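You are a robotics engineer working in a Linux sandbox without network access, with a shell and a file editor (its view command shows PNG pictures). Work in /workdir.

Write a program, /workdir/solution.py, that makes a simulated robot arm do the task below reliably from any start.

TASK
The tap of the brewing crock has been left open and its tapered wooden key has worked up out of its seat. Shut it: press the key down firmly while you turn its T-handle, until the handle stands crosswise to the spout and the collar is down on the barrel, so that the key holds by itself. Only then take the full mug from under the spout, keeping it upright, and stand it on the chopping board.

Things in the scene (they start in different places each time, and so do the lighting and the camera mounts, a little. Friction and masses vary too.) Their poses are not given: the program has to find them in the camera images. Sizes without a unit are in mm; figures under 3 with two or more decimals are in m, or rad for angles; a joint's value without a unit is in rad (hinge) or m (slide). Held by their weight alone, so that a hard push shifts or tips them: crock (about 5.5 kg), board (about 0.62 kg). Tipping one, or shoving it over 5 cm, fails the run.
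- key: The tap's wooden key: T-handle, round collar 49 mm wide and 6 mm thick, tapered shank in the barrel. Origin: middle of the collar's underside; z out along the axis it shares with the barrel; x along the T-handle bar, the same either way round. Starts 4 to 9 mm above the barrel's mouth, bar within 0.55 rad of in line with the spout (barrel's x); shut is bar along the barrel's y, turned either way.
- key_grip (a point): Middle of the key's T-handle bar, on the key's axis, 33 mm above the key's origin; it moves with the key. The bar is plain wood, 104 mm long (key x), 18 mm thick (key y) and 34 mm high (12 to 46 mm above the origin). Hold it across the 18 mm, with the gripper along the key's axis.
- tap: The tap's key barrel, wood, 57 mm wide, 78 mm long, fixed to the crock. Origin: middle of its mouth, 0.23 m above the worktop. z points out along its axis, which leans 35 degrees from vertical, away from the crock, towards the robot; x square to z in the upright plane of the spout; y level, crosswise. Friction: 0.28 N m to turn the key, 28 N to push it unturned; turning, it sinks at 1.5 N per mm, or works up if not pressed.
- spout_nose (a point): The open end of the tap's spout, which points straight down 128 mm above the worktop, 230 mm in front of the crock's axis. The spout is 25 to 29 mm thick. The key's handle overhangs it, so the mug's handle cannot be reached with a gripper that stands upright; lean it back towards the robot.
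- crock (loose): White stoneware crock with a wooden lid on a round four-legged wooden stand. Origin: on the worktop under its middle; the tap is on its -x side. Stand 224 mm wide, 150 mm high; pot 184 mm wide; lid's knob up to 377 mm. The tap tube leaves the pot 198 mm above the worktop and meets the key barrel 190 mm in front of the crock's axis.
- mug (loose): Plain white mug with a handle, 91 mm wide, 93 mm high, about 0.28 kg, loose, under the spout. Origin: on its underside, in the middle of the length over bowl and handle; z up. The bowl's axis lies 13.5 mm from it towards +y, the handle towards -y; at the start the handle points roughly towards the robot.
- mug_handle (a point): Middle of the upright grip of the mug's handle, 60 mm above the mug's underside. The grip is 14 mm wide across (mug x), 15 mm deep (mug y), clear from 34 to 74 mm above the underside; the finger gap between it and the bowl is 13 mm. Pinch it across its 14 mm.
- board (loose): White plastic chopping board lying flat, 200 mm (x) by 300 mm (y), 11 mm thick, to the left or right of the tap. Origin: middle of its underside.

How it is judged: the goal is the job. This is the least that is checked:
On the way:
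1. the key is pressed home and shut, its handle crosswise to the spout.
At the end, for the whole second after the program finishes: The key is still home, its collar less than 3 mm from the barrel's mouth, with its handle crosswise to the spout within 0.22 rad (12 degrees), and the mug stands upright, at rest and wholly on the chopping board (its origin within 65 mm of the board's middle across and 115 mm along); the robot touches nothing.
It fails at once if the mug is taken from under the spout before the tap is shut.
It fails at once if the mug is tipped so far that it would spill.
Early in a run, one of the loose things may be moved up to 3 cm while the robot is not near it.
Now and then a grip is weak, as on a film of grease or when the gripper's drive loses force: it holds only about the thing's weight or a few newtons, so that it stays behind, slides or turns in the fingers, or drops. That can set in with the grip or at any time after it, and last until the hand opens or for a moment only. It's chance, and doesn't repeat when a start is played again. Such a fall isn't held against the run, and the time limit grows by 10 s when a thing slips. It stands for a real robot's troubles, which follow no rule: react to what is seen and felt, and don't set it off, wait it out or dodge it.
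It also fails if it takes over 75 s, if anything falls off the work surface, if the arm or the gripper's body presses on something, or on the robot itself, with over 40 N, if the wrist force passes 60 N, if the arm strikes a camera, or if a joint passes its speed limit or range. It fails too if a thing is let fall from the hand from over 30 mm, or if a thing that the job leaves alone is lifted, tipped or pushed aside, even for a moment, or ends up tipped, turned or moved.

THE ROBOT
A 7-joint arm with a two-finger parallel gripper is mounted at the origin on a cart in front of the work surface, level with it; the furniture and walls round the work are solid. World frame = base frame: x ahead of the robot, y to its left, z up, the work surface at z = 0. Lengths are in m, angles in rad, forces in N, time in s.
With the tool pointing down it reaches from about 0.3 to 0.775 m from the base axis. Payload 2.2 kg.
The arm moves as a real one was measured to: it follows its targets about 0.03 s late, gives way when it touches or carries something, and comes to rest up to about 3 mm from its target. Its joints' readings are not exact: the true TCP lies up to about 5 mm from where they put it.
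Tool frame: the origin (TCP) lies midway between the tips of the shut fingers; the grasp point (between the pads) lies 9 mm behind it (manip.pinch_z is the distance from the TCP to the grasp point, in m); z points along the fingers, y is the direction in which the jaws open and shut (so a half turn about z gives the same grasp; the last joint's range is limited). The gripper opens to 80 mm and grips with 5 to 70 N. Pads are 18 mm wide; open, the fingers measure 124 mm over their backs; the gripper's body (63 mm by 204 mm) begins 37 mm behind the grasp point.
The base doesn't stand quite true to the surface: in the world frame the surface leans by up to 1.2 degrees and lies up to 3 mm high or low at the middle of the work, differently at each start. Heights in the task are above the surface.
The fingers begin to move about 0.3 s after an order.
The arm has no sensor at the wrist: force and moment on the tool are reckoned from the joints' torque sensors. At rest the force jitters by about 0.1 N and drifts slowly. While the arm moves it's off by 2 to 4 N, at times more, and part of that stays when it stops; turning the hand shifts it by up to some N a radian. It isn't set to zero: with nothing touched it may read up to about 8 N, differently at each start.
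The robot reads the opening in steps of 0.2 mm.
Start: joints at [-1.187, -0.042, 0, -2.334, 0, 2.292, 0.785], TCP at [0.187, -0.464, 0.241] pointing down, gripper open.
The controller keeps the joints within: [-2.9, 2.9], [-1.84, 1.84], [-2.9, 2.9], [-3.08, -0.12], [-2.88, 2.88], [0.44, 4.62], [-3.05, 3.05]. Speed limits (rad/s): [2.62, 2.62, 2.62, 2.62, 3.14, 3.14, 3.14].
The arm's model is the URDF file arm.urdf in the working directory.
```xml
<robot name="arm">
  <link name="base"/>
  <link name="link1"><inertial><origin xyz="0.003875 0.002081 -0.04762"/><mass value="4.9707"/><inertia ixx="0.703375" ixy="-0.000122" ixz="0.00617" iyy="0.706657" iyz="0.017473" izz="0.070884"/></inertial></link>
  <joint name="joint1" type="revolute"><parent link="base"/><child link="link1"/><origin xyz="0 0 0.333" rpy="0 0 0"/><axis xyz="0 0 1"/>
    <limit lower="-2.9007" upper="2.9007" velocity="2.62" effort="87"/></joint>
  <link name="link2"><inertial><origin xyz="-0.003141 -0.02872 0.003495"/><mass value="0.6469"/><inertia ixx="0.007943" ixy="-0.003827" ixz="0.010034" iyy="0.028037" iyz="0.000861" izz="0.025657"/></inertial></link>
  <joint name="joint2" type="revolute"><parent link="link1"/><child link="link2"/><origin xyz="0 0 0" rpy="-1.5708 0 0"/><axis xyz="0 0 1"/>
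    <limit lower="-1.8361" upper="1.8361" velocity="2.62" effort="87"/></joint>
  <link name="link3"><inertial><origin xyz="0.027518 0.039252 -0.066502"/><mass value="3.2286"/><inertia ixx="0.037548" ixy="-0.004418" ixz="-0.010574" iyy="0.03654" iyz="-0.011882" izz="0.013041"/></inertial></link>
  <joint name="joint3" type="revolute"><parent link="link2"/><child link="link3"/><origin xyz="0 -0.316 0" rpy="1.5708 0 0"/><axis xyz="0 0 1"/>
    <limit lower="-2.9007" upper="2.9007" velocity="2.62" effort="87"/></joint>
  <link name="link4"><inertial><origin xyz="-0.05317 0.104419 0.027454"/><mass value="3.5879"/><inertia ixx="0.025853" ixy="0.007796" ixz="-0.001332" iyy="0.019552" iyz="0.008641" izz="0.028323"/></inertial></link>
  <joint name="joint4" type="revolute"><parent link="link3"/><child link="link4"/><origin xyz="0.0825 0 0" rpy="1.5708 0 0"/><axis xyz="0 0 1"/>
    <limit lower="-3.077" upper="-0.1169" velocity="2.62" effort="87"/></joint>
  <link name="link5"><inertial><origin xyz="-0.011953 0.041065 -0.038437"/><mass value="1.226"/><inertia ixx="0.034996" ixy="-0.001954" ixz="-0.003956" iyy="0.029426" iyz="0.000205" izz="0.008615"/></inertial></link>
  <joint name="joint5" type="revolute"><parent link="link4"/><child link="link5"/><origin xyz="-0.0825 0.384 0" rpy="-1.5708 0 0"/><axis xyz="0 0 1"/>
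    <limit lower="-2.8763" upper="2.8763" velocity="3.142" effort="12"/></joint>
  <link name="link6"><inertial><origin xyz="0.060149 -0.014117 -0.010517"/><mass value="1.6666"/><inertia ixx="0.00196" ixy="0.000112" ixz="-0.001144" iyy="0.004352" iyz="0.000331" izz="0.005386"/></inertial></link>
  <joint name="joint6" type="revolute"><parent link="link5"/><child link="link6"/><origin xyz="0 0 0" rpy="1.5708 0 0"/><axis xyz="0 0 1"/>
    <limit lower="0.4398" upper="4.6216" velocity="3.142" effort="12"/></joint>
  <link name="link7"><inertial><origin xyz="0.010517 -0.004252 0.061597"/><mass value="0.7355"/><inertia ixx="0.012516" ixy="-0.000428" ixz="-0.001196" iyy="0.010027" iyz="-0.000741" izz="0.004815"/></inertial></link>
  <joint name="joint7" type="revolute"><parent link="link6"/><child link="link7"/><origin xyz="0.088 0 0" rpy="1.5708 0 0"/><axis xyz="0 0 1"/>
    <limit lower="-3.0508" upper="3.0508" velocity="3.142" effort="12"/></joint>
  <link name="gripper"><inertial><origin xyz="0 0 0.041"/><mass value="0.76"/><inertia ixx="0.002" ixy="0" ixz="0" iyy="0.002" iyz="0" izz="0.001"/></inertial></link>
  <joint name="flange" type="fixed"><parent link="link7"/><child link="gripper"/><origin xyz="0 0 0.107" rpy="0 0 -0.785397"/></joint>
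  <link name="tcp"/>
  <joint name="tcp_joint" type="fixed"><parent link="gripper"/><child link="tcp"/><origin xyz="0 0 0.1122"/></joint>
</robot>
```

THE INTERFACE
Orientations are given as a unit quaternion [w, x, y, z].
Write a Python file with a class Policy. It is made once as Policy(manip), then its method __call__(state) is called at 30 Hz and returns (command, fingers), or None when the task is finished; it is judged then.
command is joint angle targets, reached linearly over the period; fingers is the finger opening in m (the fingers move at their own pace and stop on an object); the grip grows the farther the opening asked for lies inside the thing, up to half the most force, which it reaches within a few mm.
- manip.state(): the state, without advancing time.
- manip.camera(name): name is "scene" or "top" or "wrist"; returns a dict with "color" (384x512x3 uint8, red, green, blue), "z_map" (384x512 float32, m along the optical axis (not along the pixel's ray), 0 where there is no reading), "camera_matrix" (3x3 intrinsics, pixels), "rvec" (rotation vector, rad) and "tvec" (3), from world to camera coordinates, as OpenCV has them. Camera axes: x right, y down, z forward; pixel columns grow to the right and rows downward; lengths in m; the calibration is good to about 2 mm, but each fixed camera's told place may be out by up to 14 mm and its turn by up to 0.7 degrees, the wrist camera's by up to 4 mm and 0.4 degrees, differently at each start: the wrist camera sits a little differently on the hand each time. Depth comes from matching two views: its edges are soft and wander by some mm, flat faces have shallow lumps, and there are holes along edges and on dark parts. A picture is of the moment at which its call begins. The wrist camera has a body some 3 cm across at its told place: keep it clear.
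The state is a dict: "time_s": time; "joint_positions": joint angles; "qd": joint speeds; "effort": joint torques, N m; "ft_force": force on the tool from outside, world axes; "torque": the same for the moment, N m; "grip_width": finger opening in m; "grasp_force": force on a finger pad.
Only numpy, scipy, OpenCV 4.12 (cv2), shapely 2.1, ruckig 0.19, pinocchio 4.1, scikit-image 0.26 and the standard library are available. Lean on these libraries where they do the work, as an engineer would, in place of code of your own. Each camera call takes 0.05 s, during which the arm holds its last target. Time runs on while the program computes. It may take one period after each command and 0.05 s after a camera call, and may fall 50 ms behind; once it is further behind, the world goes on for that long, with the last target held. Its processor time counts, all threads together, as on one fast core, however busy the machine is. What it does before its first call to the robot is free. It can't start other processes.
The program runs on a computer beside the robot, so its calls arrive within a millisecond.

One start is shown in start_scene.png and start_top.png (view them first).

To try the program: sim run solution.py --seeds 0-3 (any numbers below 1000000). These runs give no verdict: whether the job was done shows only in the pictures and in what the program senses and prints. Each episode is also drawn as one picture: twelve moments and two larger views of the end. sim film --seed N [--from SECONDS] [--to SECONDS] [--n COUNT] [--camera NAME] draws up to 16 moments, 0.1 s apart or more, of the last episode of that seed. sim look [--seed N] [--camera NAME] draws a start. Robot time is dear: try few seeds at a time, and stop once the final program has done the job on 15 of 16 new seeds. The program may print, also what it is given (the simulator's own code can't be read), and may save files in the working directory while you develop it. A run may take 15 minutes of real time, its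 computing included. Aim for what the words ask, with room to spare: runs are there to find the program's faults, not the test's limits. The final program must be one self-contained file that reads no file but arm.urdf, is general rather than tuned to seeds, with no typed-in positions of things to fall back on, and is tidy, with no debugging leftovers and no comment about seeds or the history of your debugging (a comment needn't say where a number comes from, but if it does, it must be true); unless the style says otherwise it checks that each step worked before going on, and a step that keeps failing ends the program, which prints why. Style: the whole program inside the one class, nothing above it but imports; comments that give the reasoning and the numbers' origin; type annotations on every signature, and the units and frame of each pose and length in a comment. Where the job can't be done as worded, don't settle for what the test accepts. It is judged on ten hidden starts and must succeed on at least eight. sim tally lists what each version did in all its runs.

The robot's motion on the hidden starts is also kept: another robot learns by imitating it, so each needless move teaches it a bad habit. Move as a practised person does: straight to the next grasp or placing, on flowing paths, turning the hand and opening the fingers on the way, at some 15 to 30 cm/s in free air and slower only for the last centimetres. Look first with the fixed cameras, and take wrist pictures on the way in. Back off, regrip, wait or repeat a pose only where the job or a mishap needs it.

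```bash
cd /workdir; ls -la; sim --help; nproc; python -V
```

View /workdir/start_scene.png

View /workdir/start_top.png

```text
total 676
drwxr-xr-x  3 agent agent   4096 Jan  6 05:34 .
drwxr-xr-x 23 root  root    4096 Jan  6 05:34 ..
-rw-r--r--  1 agent agent   3568 Jan  1  1970 arm.urdf
drwxr-xr-x  2 agent agent   4096 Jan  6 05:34 pics
-rw-r--r--  1 agent agent 370662 Jan  1  1970 start_scene.png
-rw-r--r--  1 agent agent 301760 Jan  1  1970 start_top.png
usage: sim [-h] {run,look,film,tally} ...

positional arguments:
  {run,look,film,tally}

options:
  -h, --help            show this help message and exit
4
Python 3.13.15
```

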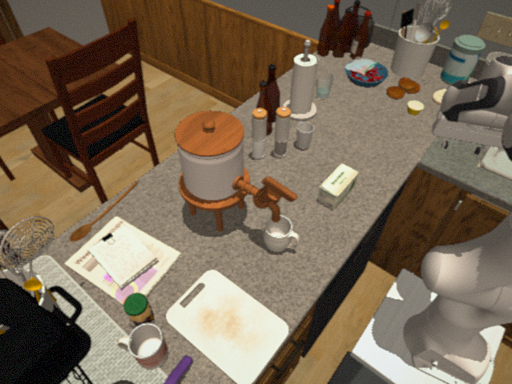

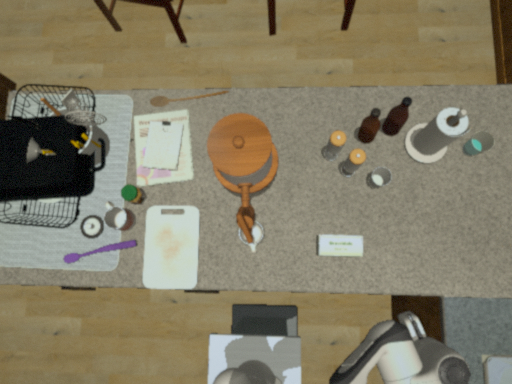

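```bash
cd /workdir; for c in run look film tally; do sim $c --help; done; ls pics; sim tally; python -c "import matplotlib" ; pip list 2>/dev/null
```

```text
usage: sim run [-h] [--seeds SEEDS] [--film] program

positional arguments:
  program

options:
  -h, --help     show this help message and exit
  --seeds SEEDS
  --film
usage: sim look [-h] [--seed SEED] [--camera CAMERA]

options:
  -h, --help       show this help message and exit
  --seed SEED
  --camera CAMERA
usage: sim film [-h] [--seed SEED] [--from START] [--to STOP] [--n N]
                [--camera CAMERA]

options:
  -h, --help       show this help message and exit
  --seed SEED
  --from START
  --to STOP
  --n N
  --camera CAMERA
usage: sim tally [-h] [program]

positional arguments:
  program

options:
  -h, --help  show this help message and exit
no runs yet
Traceback (most recent call last):
  File "<string>", line 1, in <module>
    import matplotlib
ModuleNotFoundError: No module named 'matplotlib'
```

```bash
cd /workdir; mkdir -p data; cat > grab.py <<'E'
import pickle,time,os,numpy as np
class Policy:
    def __init__(s,manip):
        s.m=manip
    def __call__(s,st):
        d={n:s.m.camera(n) for n in ("scene","top","wrist")}
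        d['st']=st
        print(st, s.m.pinch_z, [a for a in dir(s.m) if a[0]!='_'])
        pickle.dump(d,open('data/g_%d.pkl'%time.time_ns(),'wb'))
        return None
E
time sim run grab.py --seeds 0-7; ls data pics
```

```text
seed 0: ran (1.45 s)
  peaks (forces smoothed over 0.04 s; joint_speed as a share of its limit): {'wrist_N': 0.05, 'joint_speed': 0.0}
  printed:
    {'time_s': 0.0, 'joint_positions': array([-1.18711132e+00, -4.18668542e-02,  1.21737084e-04, -2.33590275e+00,
            3.87405085e-05,  2.29211140e+00,  7.85440456e-01]), 'qd': array([-8.29969148e-04, -6.62689994e-04, -4.50429292e-04,  4.27112298e-04,
            5.67166270e-04,  1.25955585e-03,  5.31199113e-05]), 'effort': array([ -1.37923317, -28.53849645,  -1.37613292,  23.40219689,
             0.26223643,   3.15216257,   0.18022662]), 'ft_force': array([ 1.86156737,  1.73561169, -2.78962641]), 'torque': array([ 0.28261907, -0.18511335,  0.07254702]), 'grasp_force': 0.0, 'grip_width': 0.080442} 0.0088 ['Unreachable', 'camera', 'pinch_z', 'state']
seed 1: ran (1.45 s)
  peaks (forces smoothed over 0.04 s; joint_speed as a share of its limit): {'wrist_N': 0.04, 'joint_speed': 0.0}
  printed:
    {'time_s': 0.0, 'joint_positions': array([-1.18709761e+00, -4.18502326e-02,  1.05109042e-04, -2.33591338e+00,
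            4.05020027e-05,  2.29214621e+00,  7.85414284e-01]), 'qd': array([-0.00068405, -0.00033231,  0.00097296,  0.00054472,  0.00045397,
            0.00104718,  0.0003422 ]), 'effort': array([  1.12883661, -27.4888786 ,   1.14223979,  21.21848899,
             0.49404409,   2.38669873,   0.06172353]), 'ft_force': array([-0.25052581, -2.96815881, -0.75478377]), 'torque': array([-0.00940978,  0.00489986, -0.04012265]), 'grasp_force': 0.0, 'grip_width': 0.080442} 0.0088 ['Unreachable', 'camera', 'pinch_z', 'state']
seed 2: ran (1.45 s)
  peaks (forces smoothed over 0.04 s; joint_speed as a share of its limit): {'wrist_N': 0.04, 'joint_speed': 0.0}
  printed:
    {'time_s': 0.0, 'joint_positions': array([-1.18707925e+00, -4.18547461e-02,  1.11430948e-04, -2.33590444e+00,
            2.82793104e-05,  2.29215860e+00,  7.85422187e-01]), 'qd': array([ 0.00041914, -0.0002046 ,  0.00074209, -0.00062182,  0.0004771 ,
            0.00037887, -0.00015493]), 'effort': array([ -0.16103356, -28.28756191,  -0.18195272,  22.9053313 ,
             0.32246997,   2.83643585,   0.08460863]), 'ft_force': array([-0.15565559, -0.05108201, -2.74355276]), 'torque': array([ 0.06000899, -0.20445844, -0.00162938]), 'grasp_force': 0.0, 'grip_width': 0.080442} 0.0088 ['Unreachable', 'camera', 'pinch_z', 'state']
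seed 3: ran (1.45 s)
  peaks (forces smoothed over 0.04 s; joint_speed as a share of its limit): {'wrist_N': 0.06, 'joint_speed': 0.0}
  printed:
    {'time_s': 0.0, 'joint_positions': array([-1.18711092e+00, -4.18503556e-02,  9.64976860e-05, -2.33590097e+00,
            5.97665624e-05,  2.29214175e+00,  7.85424385e-01]), 'qd': array([-3.53122686e-06,  1.03651995e-03, -2.54961512e-04,  4.42698266e-04,
            1.19439038e-04, -7.94408404e-04, -1.72358974e-04]), 'effort': array([ -1.30940415, -26.27426788,  -1.35881412,  20.85194873,
             0.42526675,   2.43092859,   0.16321453]), 'ft_force': array([1.2185758 , 0.86574639, 1.81436451]), 'torque': array([-0.02107931, -0.09280204,  0.05152567]), 'grasp_force': 0.0, 'grip_width': 0.080442} 0.0088 ['Unreachable', 'camera', 'pinch_z', 'state']
seed 4: ran (1.45 s)
  peaks (forces smoothed over 0.04 s; joint_speed as a share of its limit): {'wrist_N': 0.03, 'joint_speed': 0.0}
  printed:
    {'time_s': 0.0, 'joint_positions': array([-1.18709446e+00, -4.18478214e-02,  1.07390765e-04, -2.33589039e+00,
            4.33594610e-05,  2.29213828e+00,  7.85397379e-01]), 'qd': array([-1.88167548e-04, -5.24829905e-04, -1.71375300e-04,  2.74420930e-04,
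            5.19026092e-04, -1.50005114e-04,  2.73921856e-05]), 'effort': array([  2.22291896, -27.59808952,   2.18062529,  22.13516129,
             1.12388055,   2.77480242,   0.25621741]), 'ft_force': array([-4.02013972, -1.12824893, -0.76077741]), 'torque': array([-0.18719941,  0.5693274 ,  0.18663397]), 'grasp_force': 0.0, 'grip_width': 0.080442} 0.0088 ['Unreachable', 'camera', 'pinch_z', 'state']
seed 5: ran (1.45 s)
  peaks (forces smoothed over 0.04 s; joint_speed as a share of its limit): {'wrist_N': 0.06, 'joint_speed': 0.0}
  printed:
    {'time_s': 0.0, 'joint_positions': array([-1.18709138e+00, -4.18711134e-02,  1.04082758e-04, -2.33592816e+00,
            4.86183199e-05,  2.29212204e+00,  7.85393126e-01]), 'qd': array([-4.31108670e-04, -6.25750319e-04,  9.75731956e-05,  4.36585228e-04,
            4.91449238e-04, -1.47677003e-03, -7.47179357e-04]), 'effort': array([ 4.67623444e-01, -2.66651268e+01,  4.28717462e-01,  2.10538061e+01,
            7.10541328e-01,  1.98318107e+00, -2.38176795e-02]), 'ft_force': array([-0.36922281, -1.76257648, -0.62174872]), 'torque': array([-0.64783539,  0.18485701, -0.13180862]), 'grasp_force': 0.0, 'grip_width': 0.080442} 0.0088 ['Unreachable', 'camera', 'pinch_z', 'state']
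seed 6: ran (1.45 s)
  peaks (forces smoothed over 0.04 s; joint_speed as a share of its limit): {'wrist_N': 0.06, 'joint_speed': 0.0}
  printed:
    {'time_s': 0.0, 'joint_positions': array([-1.18711256e+00, -4.18683569e-02,  1.03481005e-04, -2.33590974e+00,
            2.13896352e-05,  2.29215452e+00,  7.85417288e-01]), 'qd': array([ 8.16894216e-05, -8.88852210e-04, -4.41581828e-04,  2.53408363e-04,
            3.65482004e-04, -8.27186324e-04, -9.09257994e-05]), 'effort': array([ 3.43486740e-01, -2.72761633e+01,  3.30545962e-01,  2.28845383e+01,
            1.95113461e-02,  3.32354441e+00, -3.97035675e-01]), 'ft_force': array([-0.14528573,  2.89437789,  0.1698829 ]), 'torque': array([ 0.43920687,  0.05176193, -0.48612152]), 'grasp_force': 0.0, 'grip_width': 0.080442} 0.0088 ['Unreachable', 'camera', 'pinch_z', 'state']
seed 7: ran (1.45 s)
  peaks (forces smoothed over 0.04 s; joint_speed as a share of its limit): {'wrist_N': 0.04, 'joint_speed': 0.0}
  printed:
    {'time_s': 0.0, 'joint_positions': array([-1.18711544e+00, -4.18544305e-02,  1.01978907e-04, -2.33593230e+00,
            4.58397474e-05,  2.29212708e+00,  7.85415115e-01]), 'qd': array([-1.66446307e-05,  8.18577869e-04,  6.01002432e-04,  7.46897949e-04,
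            6.92341164e-04,  3.57806971e-04, -7.02447531e-04]), 'effort': array([-2.53649369e-01, -2.67600387e+01, -3.40380174e-01,  2.09168141e+01,
            4.17195223e-01,  2.14072891e+00,  1.46286481e-02]), 'ft_force': array([ 0.72359429, -1.92314694, -0.00618546]), 'torque': array([-0.224653  , -0.07980496, -0.08291343]), 'grasp_force': 0.0, 'grip_width': 0.080442} 0.0088 ['Unreachable', 'camera', 'pinch_z', 'state']
8 run
data:
g_1799213679067435615.pkl
g_1799213679144983151.pkl
g_1799213679230854979.pkl
g_1799213680122531447.pkl
g_1799213683434054662.pkl
g_1799213683489685605.pkl
g_1799213683521332512.pkl
g_1799213684652683178.pkl

pics:

real	0m11.265s
user	0m0.021s
sys	0m0.005s
```

```bash
cd /workdir; cat > v1.py <<'E'
import pickle,glob,numpy as np,cv2
np.set_printoptions(precision=3,suppress=True)
fs=sorted(glob.glob('data/g_*'))
for n in ('scene','top','wrist'):
    ims=[]
    for f in fs:
        d=pickle.load(open(f,'rb'));c=d[n]
        R=cv2.Rodrigues(np.array(c['rvec']))[0]
        print(n,-R.T@np.ravel(c['tvec']),R[2],R[0],c['camera_matrix'][0],c['camera_matrix'][1])
        ims.append(c['color'][...,::-1])
    cv2.imwrite(f'm_{n}.png',np.vstack([np.hstack(ims[:3]),np.hstack(ims[3:6]),np.hstack(ims[6:]+[ims[0]*0])]))
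E
python v1.py; ls -R pics; ls
```

View /workdir/m_scene.png

View /workdir/m_top.png

View /workdir/m_wrist.png

```text
scene [0.184 0.589 0.994] [ 0.411 -0.513 -0.754] [-0.776 -0.631  0.007] [377.395   0.    254.809] [  0.    377.395 192.449]
scene [0.134 0.581 0.989] [ 0.431 -0.515 -0.741] [-0.769 -0.639 -0.003] [377.395   0.    254.809] [  0.    377.395 192.449]
scene [0.149 0.556 1.001] [ 0.396 -0.521 -0.757] [-0.812 -0.583 -0.024] [377.395   0.    254.809] [  0.    377.395 192.449]
scene [0.138 0.559 0.998] [ 0.414 -0.506 -0.757] [-0.784 -0.62  -0.014] [377.395   0.    254.809] [  0.    377.395 192.449]
scene [0.159 0.583 0.999] [ 0.435 -0.52  -0.735] [-0.777 -0.63  -0.014] [377.395   0.    254.809] [  0.    377.395 192.449]
scene [0.171 0.599 1.022] [ 0.394 -0.526 -0.754] [-0.785 -0.619  0.021] [377.395   0.    254.809] [  0.    377.395 192.449]
scene [0.183 0.598 1.027] [ 0.405 -0.523 -0.75 ] [-0.797 -0.603 -0.01 ] [377.395   0.    254.809] [  0.    377.395 192.449]
scene [0.123 0.564 0.99 ] [ 0.44  -0.523 -0.731] [-0.782 -0.623 -0.025] [377.395   0.    254.809] [  0.    377.395 192.449]
top [ 0.459 -0.062  1.463] [ 0.098  0.055 -0.994] [-0.02  -0.998 -0.057] [406.254   0.    249.407] [  0.    406.254 191.296]
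top [ 0.413 -0.084  1.485] [ 0.141  0.061 -0.988] [-0.011 -0.998 -0.063] [406.254   0.    249.407] [  0.    406.254 191.296]
top [ 0.446 -0.073  1.474] [ 0.138  0.067 -0.988] [-0.003 -0.998 -0.068] [406.254   0.    249.407] [  0.    406.254 191.296]
top [ 0.423 -0.096  1.496] [ 0.141  0.075 -0.987] [-0.03  -0.996 -0.08 ] [406.254   0.    249.407] [  0.    406.254 191.296]
top [ 0.416 -0.094  1.484] [ 0.147  0.069 -0.987] [-0.025 -0.997 -0.073] [406.254   0.    249.407] [  0.    406.254 191.296]
top [ 0.456 -0.062  1.459] [ 0.129  0.045 -0.991] [-0.039 -0.998 -0.051] [406.254   0.    249.407] [  0.    406.254 191.296]
top [ 0.441 -0.09   1.498] [ 0.119  0.06  -0.991] [ 0.026 -0.998 -0.058] [406.254   0.    249.407] [  0.    406.254 191.296]
top [ 0.421 -0.083  1.458] [ 0.137  0.048 -0.989] [-0.011 -0.999 -0.05 ] [406.254   0.    249.407] [  0.    406.254 191.296]
wrist [ 0.201 -0.533  0.333] [-0.125  0.308 -0.943] [-0.928 -0.374  0.001] [361.684   0.    249.66 ] [  0.    361.684 192.474]
wrist [ 0.201 -0.533  0.333] [-0.125  0.308 -0.943] [-0.928 -0.374  0.001] [361.684   0.    249.66 ] [  0.    361.684 192.474]
wrist [ 0.201 -0.533  0.333] [-0.125  0.308 -0.943] [-0.928 -0.374  0.001] [361.684   0.    249.66 ] [  0.    361.684 192.474]
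wrist [ 0.201 -0.533  0.333] [-0.125  0.308 -0.943] [-0.928 -0.374  0.001] [361.684   0.    249.66 ] [  0.    361.684 192.474]
wrist [ 0.201 -0.533  0.333] [-0.125  0.308 -0.943] [-0.928 -0.374  0.001] [361.684   0.    249.66 ] [  0.    361.684 192.474]
wrist [ 0.201 -0.533  0.333] [-0.125  0.308 -0.943] [-0.928 -0.374  0.001] [361.684   0.    249.66 ] [  0.    361.684 192.474]
wrist [ 0.201 -0.533  0.333] [-0.125  0.308 -0.943] [-0.928 -0.374  0.001] [361.684   0.    249.66 ] [  0.    361.684 192.474]
wrist [ 0.201 -0.533  0.333] [-0.125  0.308 -0.943] [-0.928 -0.374  0.001] [361.684   0.    249.66 ] [  0.    361.684 192.474]
pics:
arm.urdf
data
grab.py
m_scene.png
m_top.png
m_wrist.png
pics
start_scene.png
start_top.png
v1.py
```

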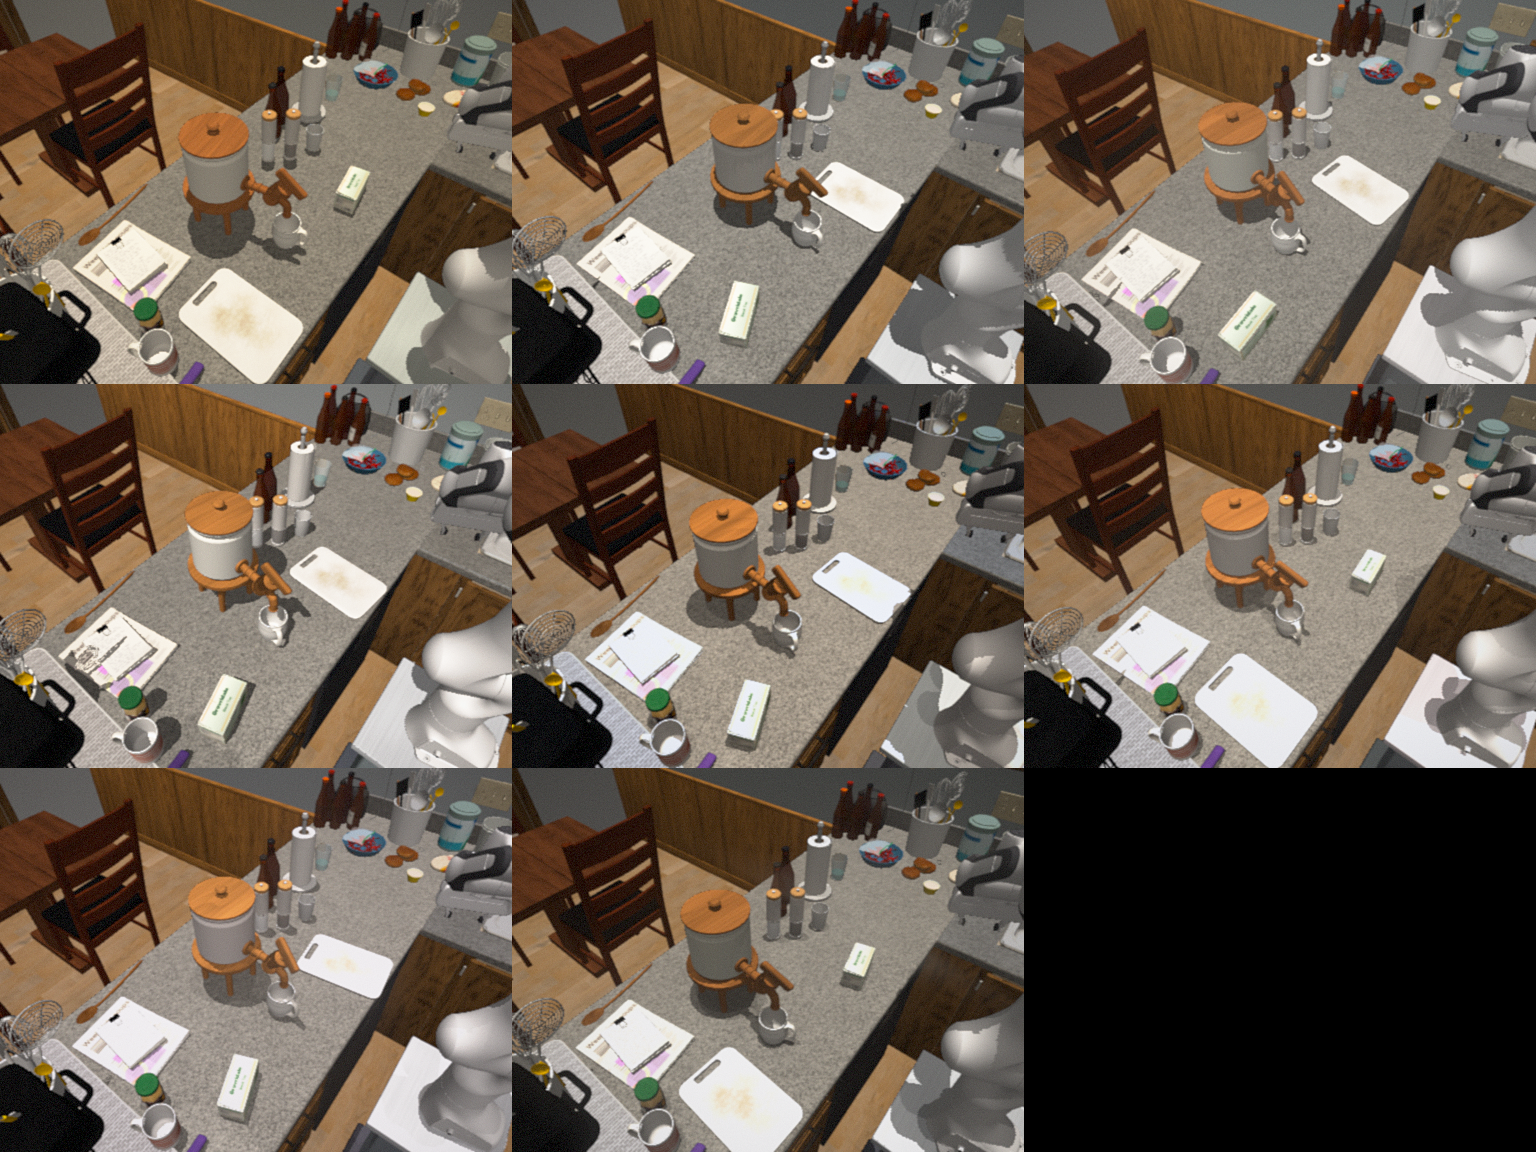

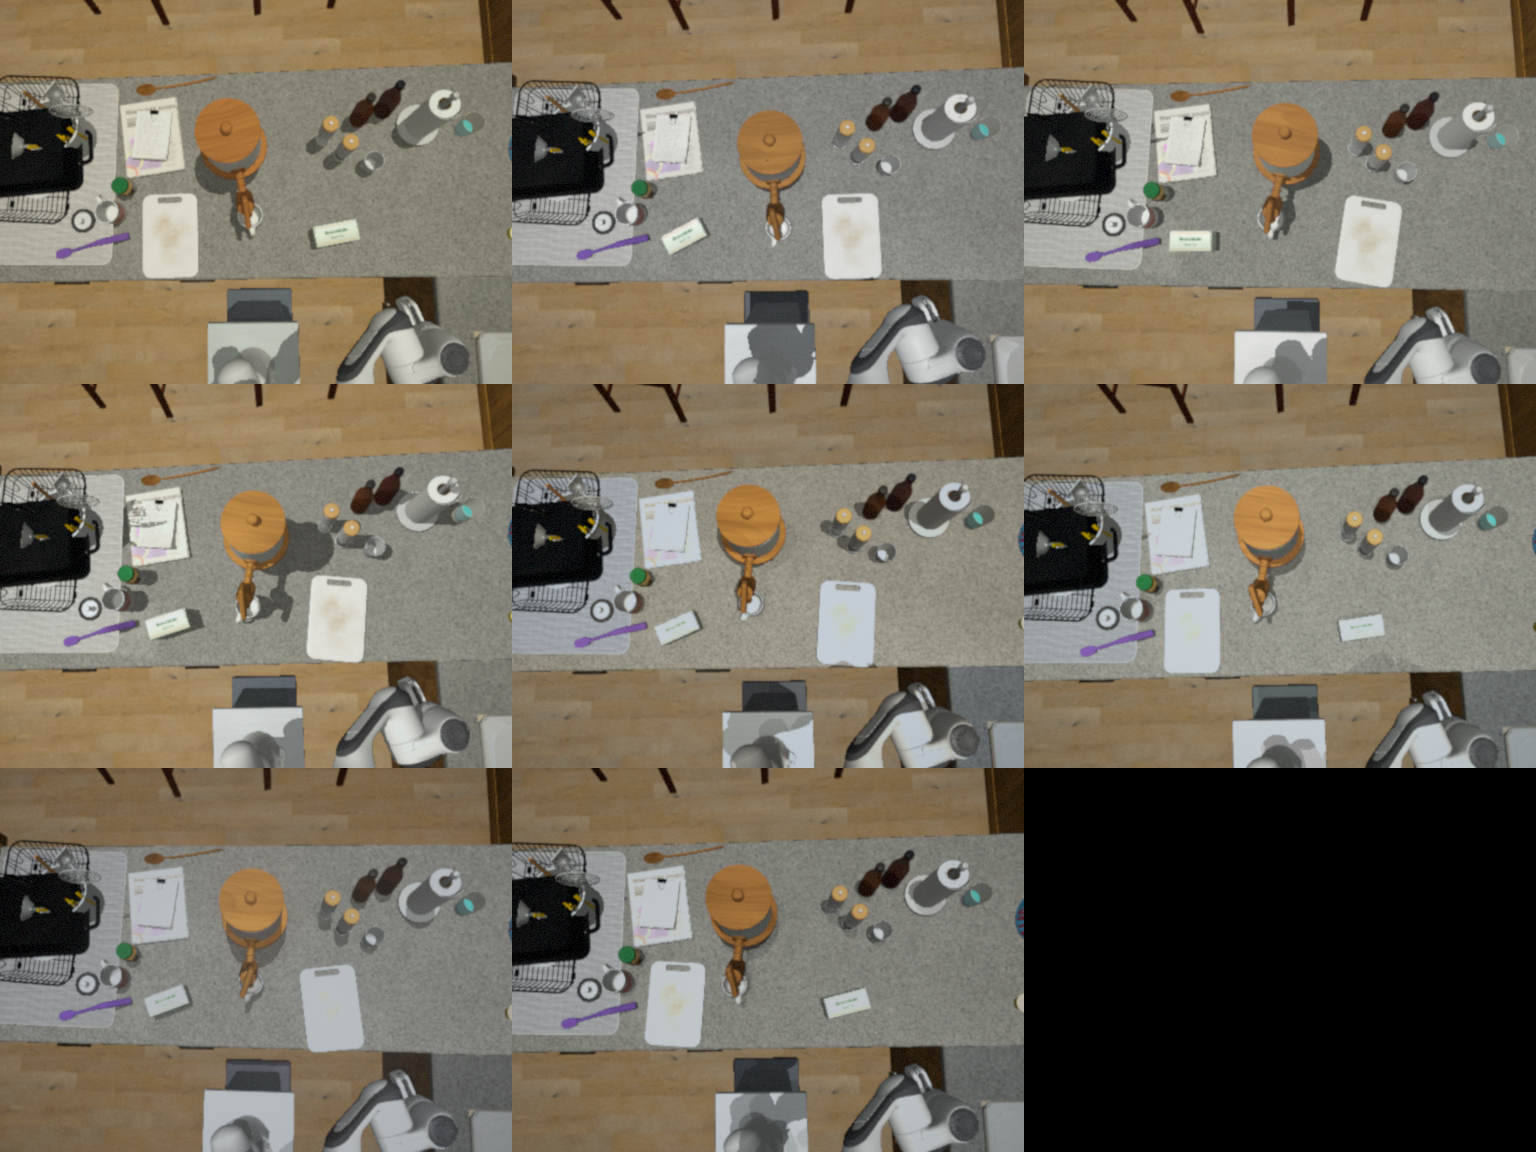

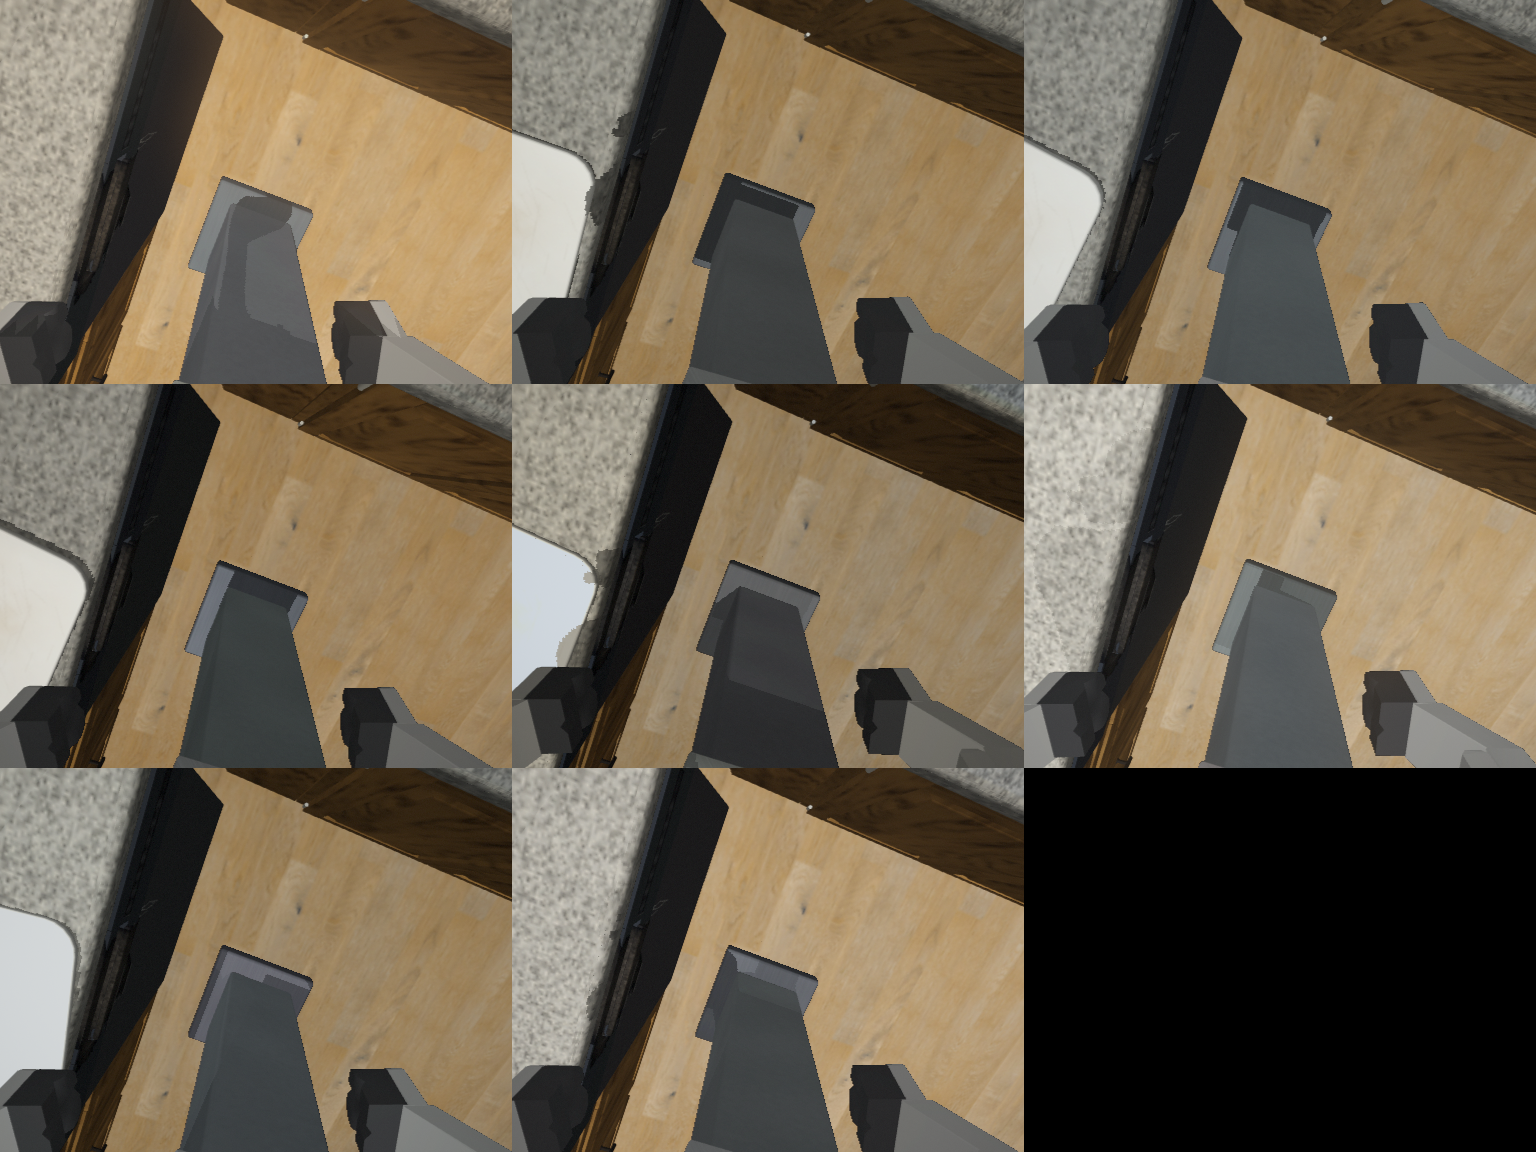

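```bash
cd /workdir; cat > common.py <<'E'
import pickle,glob,numpy as np,cv2,pinocchio as pin
np.set_printoptions(precision=4,suppress=True,linewidth=160)
model=pin.buildModelFromUrdf('arm.urdf');data=model.createData();fid=model.getFrameId('tcp')
def fk(q):
    pin.framesForwardKinematics(model,data,np.array(q));return data.oMf[fid].homogeneous.copy()
def campose(c):
    R=cv2.Rodrigues(np.array(c['rvec'],float))[0];T=np.eye(4);T[:3,:3]=R.T;T[:3,3]=-R.T@np.ravel(c['tvec']);return T
def cloud(c):
    K=c['camera_matrix'];z=c['z_map'];v,u=np.mgrid[:384,:512]
    P=np.dstack([(u-K[0,2])/K[0,0]*z,(v-K[1,2])/K[1,1]*z,z]);T=campose(c)
    return P@T[:3,:3].T+T[:3,3]
def ortho(P,C,ax,lo,hi,res,depth_ax,sg=1,r=1):
    w=int((hi[0]-lo[0])/res);h=int((hi[1]-lo[1])/res);im=np.full((h,w,3),(60,30,0),np.uint8)
    o=np.argsort(sg*P[:,depth_ax])
    for p,c in zip(P[o],C[o]):
        u=int((p[ax[0]]-lo[0])/res);v=h-1-int((p[ax[1]]-lo[1])/res)
        if 0<=u<w and 0<=v<h: im[v:v+r,u:u+r]=c[::-1]
    return im
E
cat > v2.py <<'E'
from common import *
fs=sorted(glob.glob('data/g_*'))
d=pickle.load(open(fs[0],'rb'))
print(fk(d['st']['joint_positions']));print(np.linalg.inv(fk(d['st']['joint_positions']))@campose(d['wrist']))
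rows=[]
for n in('scene','top'):
    P=cloud(d[n]);h=cv2.applyColorMap(np.clip((P[...,2]+.02)/.42*255,0,255).astype(np.uint8),cv2.COLORMAP_TURBO);h[d[n]['z_map']==0]=0
    h2=cv2.applyColorMap(np.clip((P[...,2]+.03)/.06*255,0,255).astype(np.uint8),cv2.COLORMAP_TURBO);h2[d[n]['z_map']==0]=0
    ok=(d[n]['z_map']>0)&(abs(P[...,1]-.07)<.14)
    rows.append(np.hstack([h,h2,ortho(P[ok],d[n]['color'][ok],(0,2),(.35,-0.02),(.35+.5121,.3641),.001,1,1,2)]))
z=d['wrist']['z_map'];print(z[z>0].min())
cv2.imwrite('a.png',np.vstack(rows))
cv2.imwrite('b.png',np.hstack([cv2.resize(d['scene']['color'][100:270,170:330,::-1],None,fx=5,fy=5,interpolation=cv2.INTER_CUBIC),cv2.resize(d['top']['color'][85:255,170:300,::-1],None,fx=5,fy=5,interpolation=cv2.INTER_CUBIC)]))
E
python v2.py
```

View /workdir/a.png

View /workdir/b.png

```text
[[ 0.3744 -0.9273 -0.0007  0.187 ]
 [-0.9273 -0.3744  0.0018 -0.4629]
 [-0.0019 -0.     -1.      0.2405]
 [ 0.      0.      0.      1.    ]]
[[-0.0008 -0.9439 -0.3301  0.0699]
 [ 1.     -0.001   0.0006  0.0128]
 [-0.0009 -0.3301  0.9439 -0.0922]
 [ 0.      0.      0.      1.    ]]
0.073796295
```

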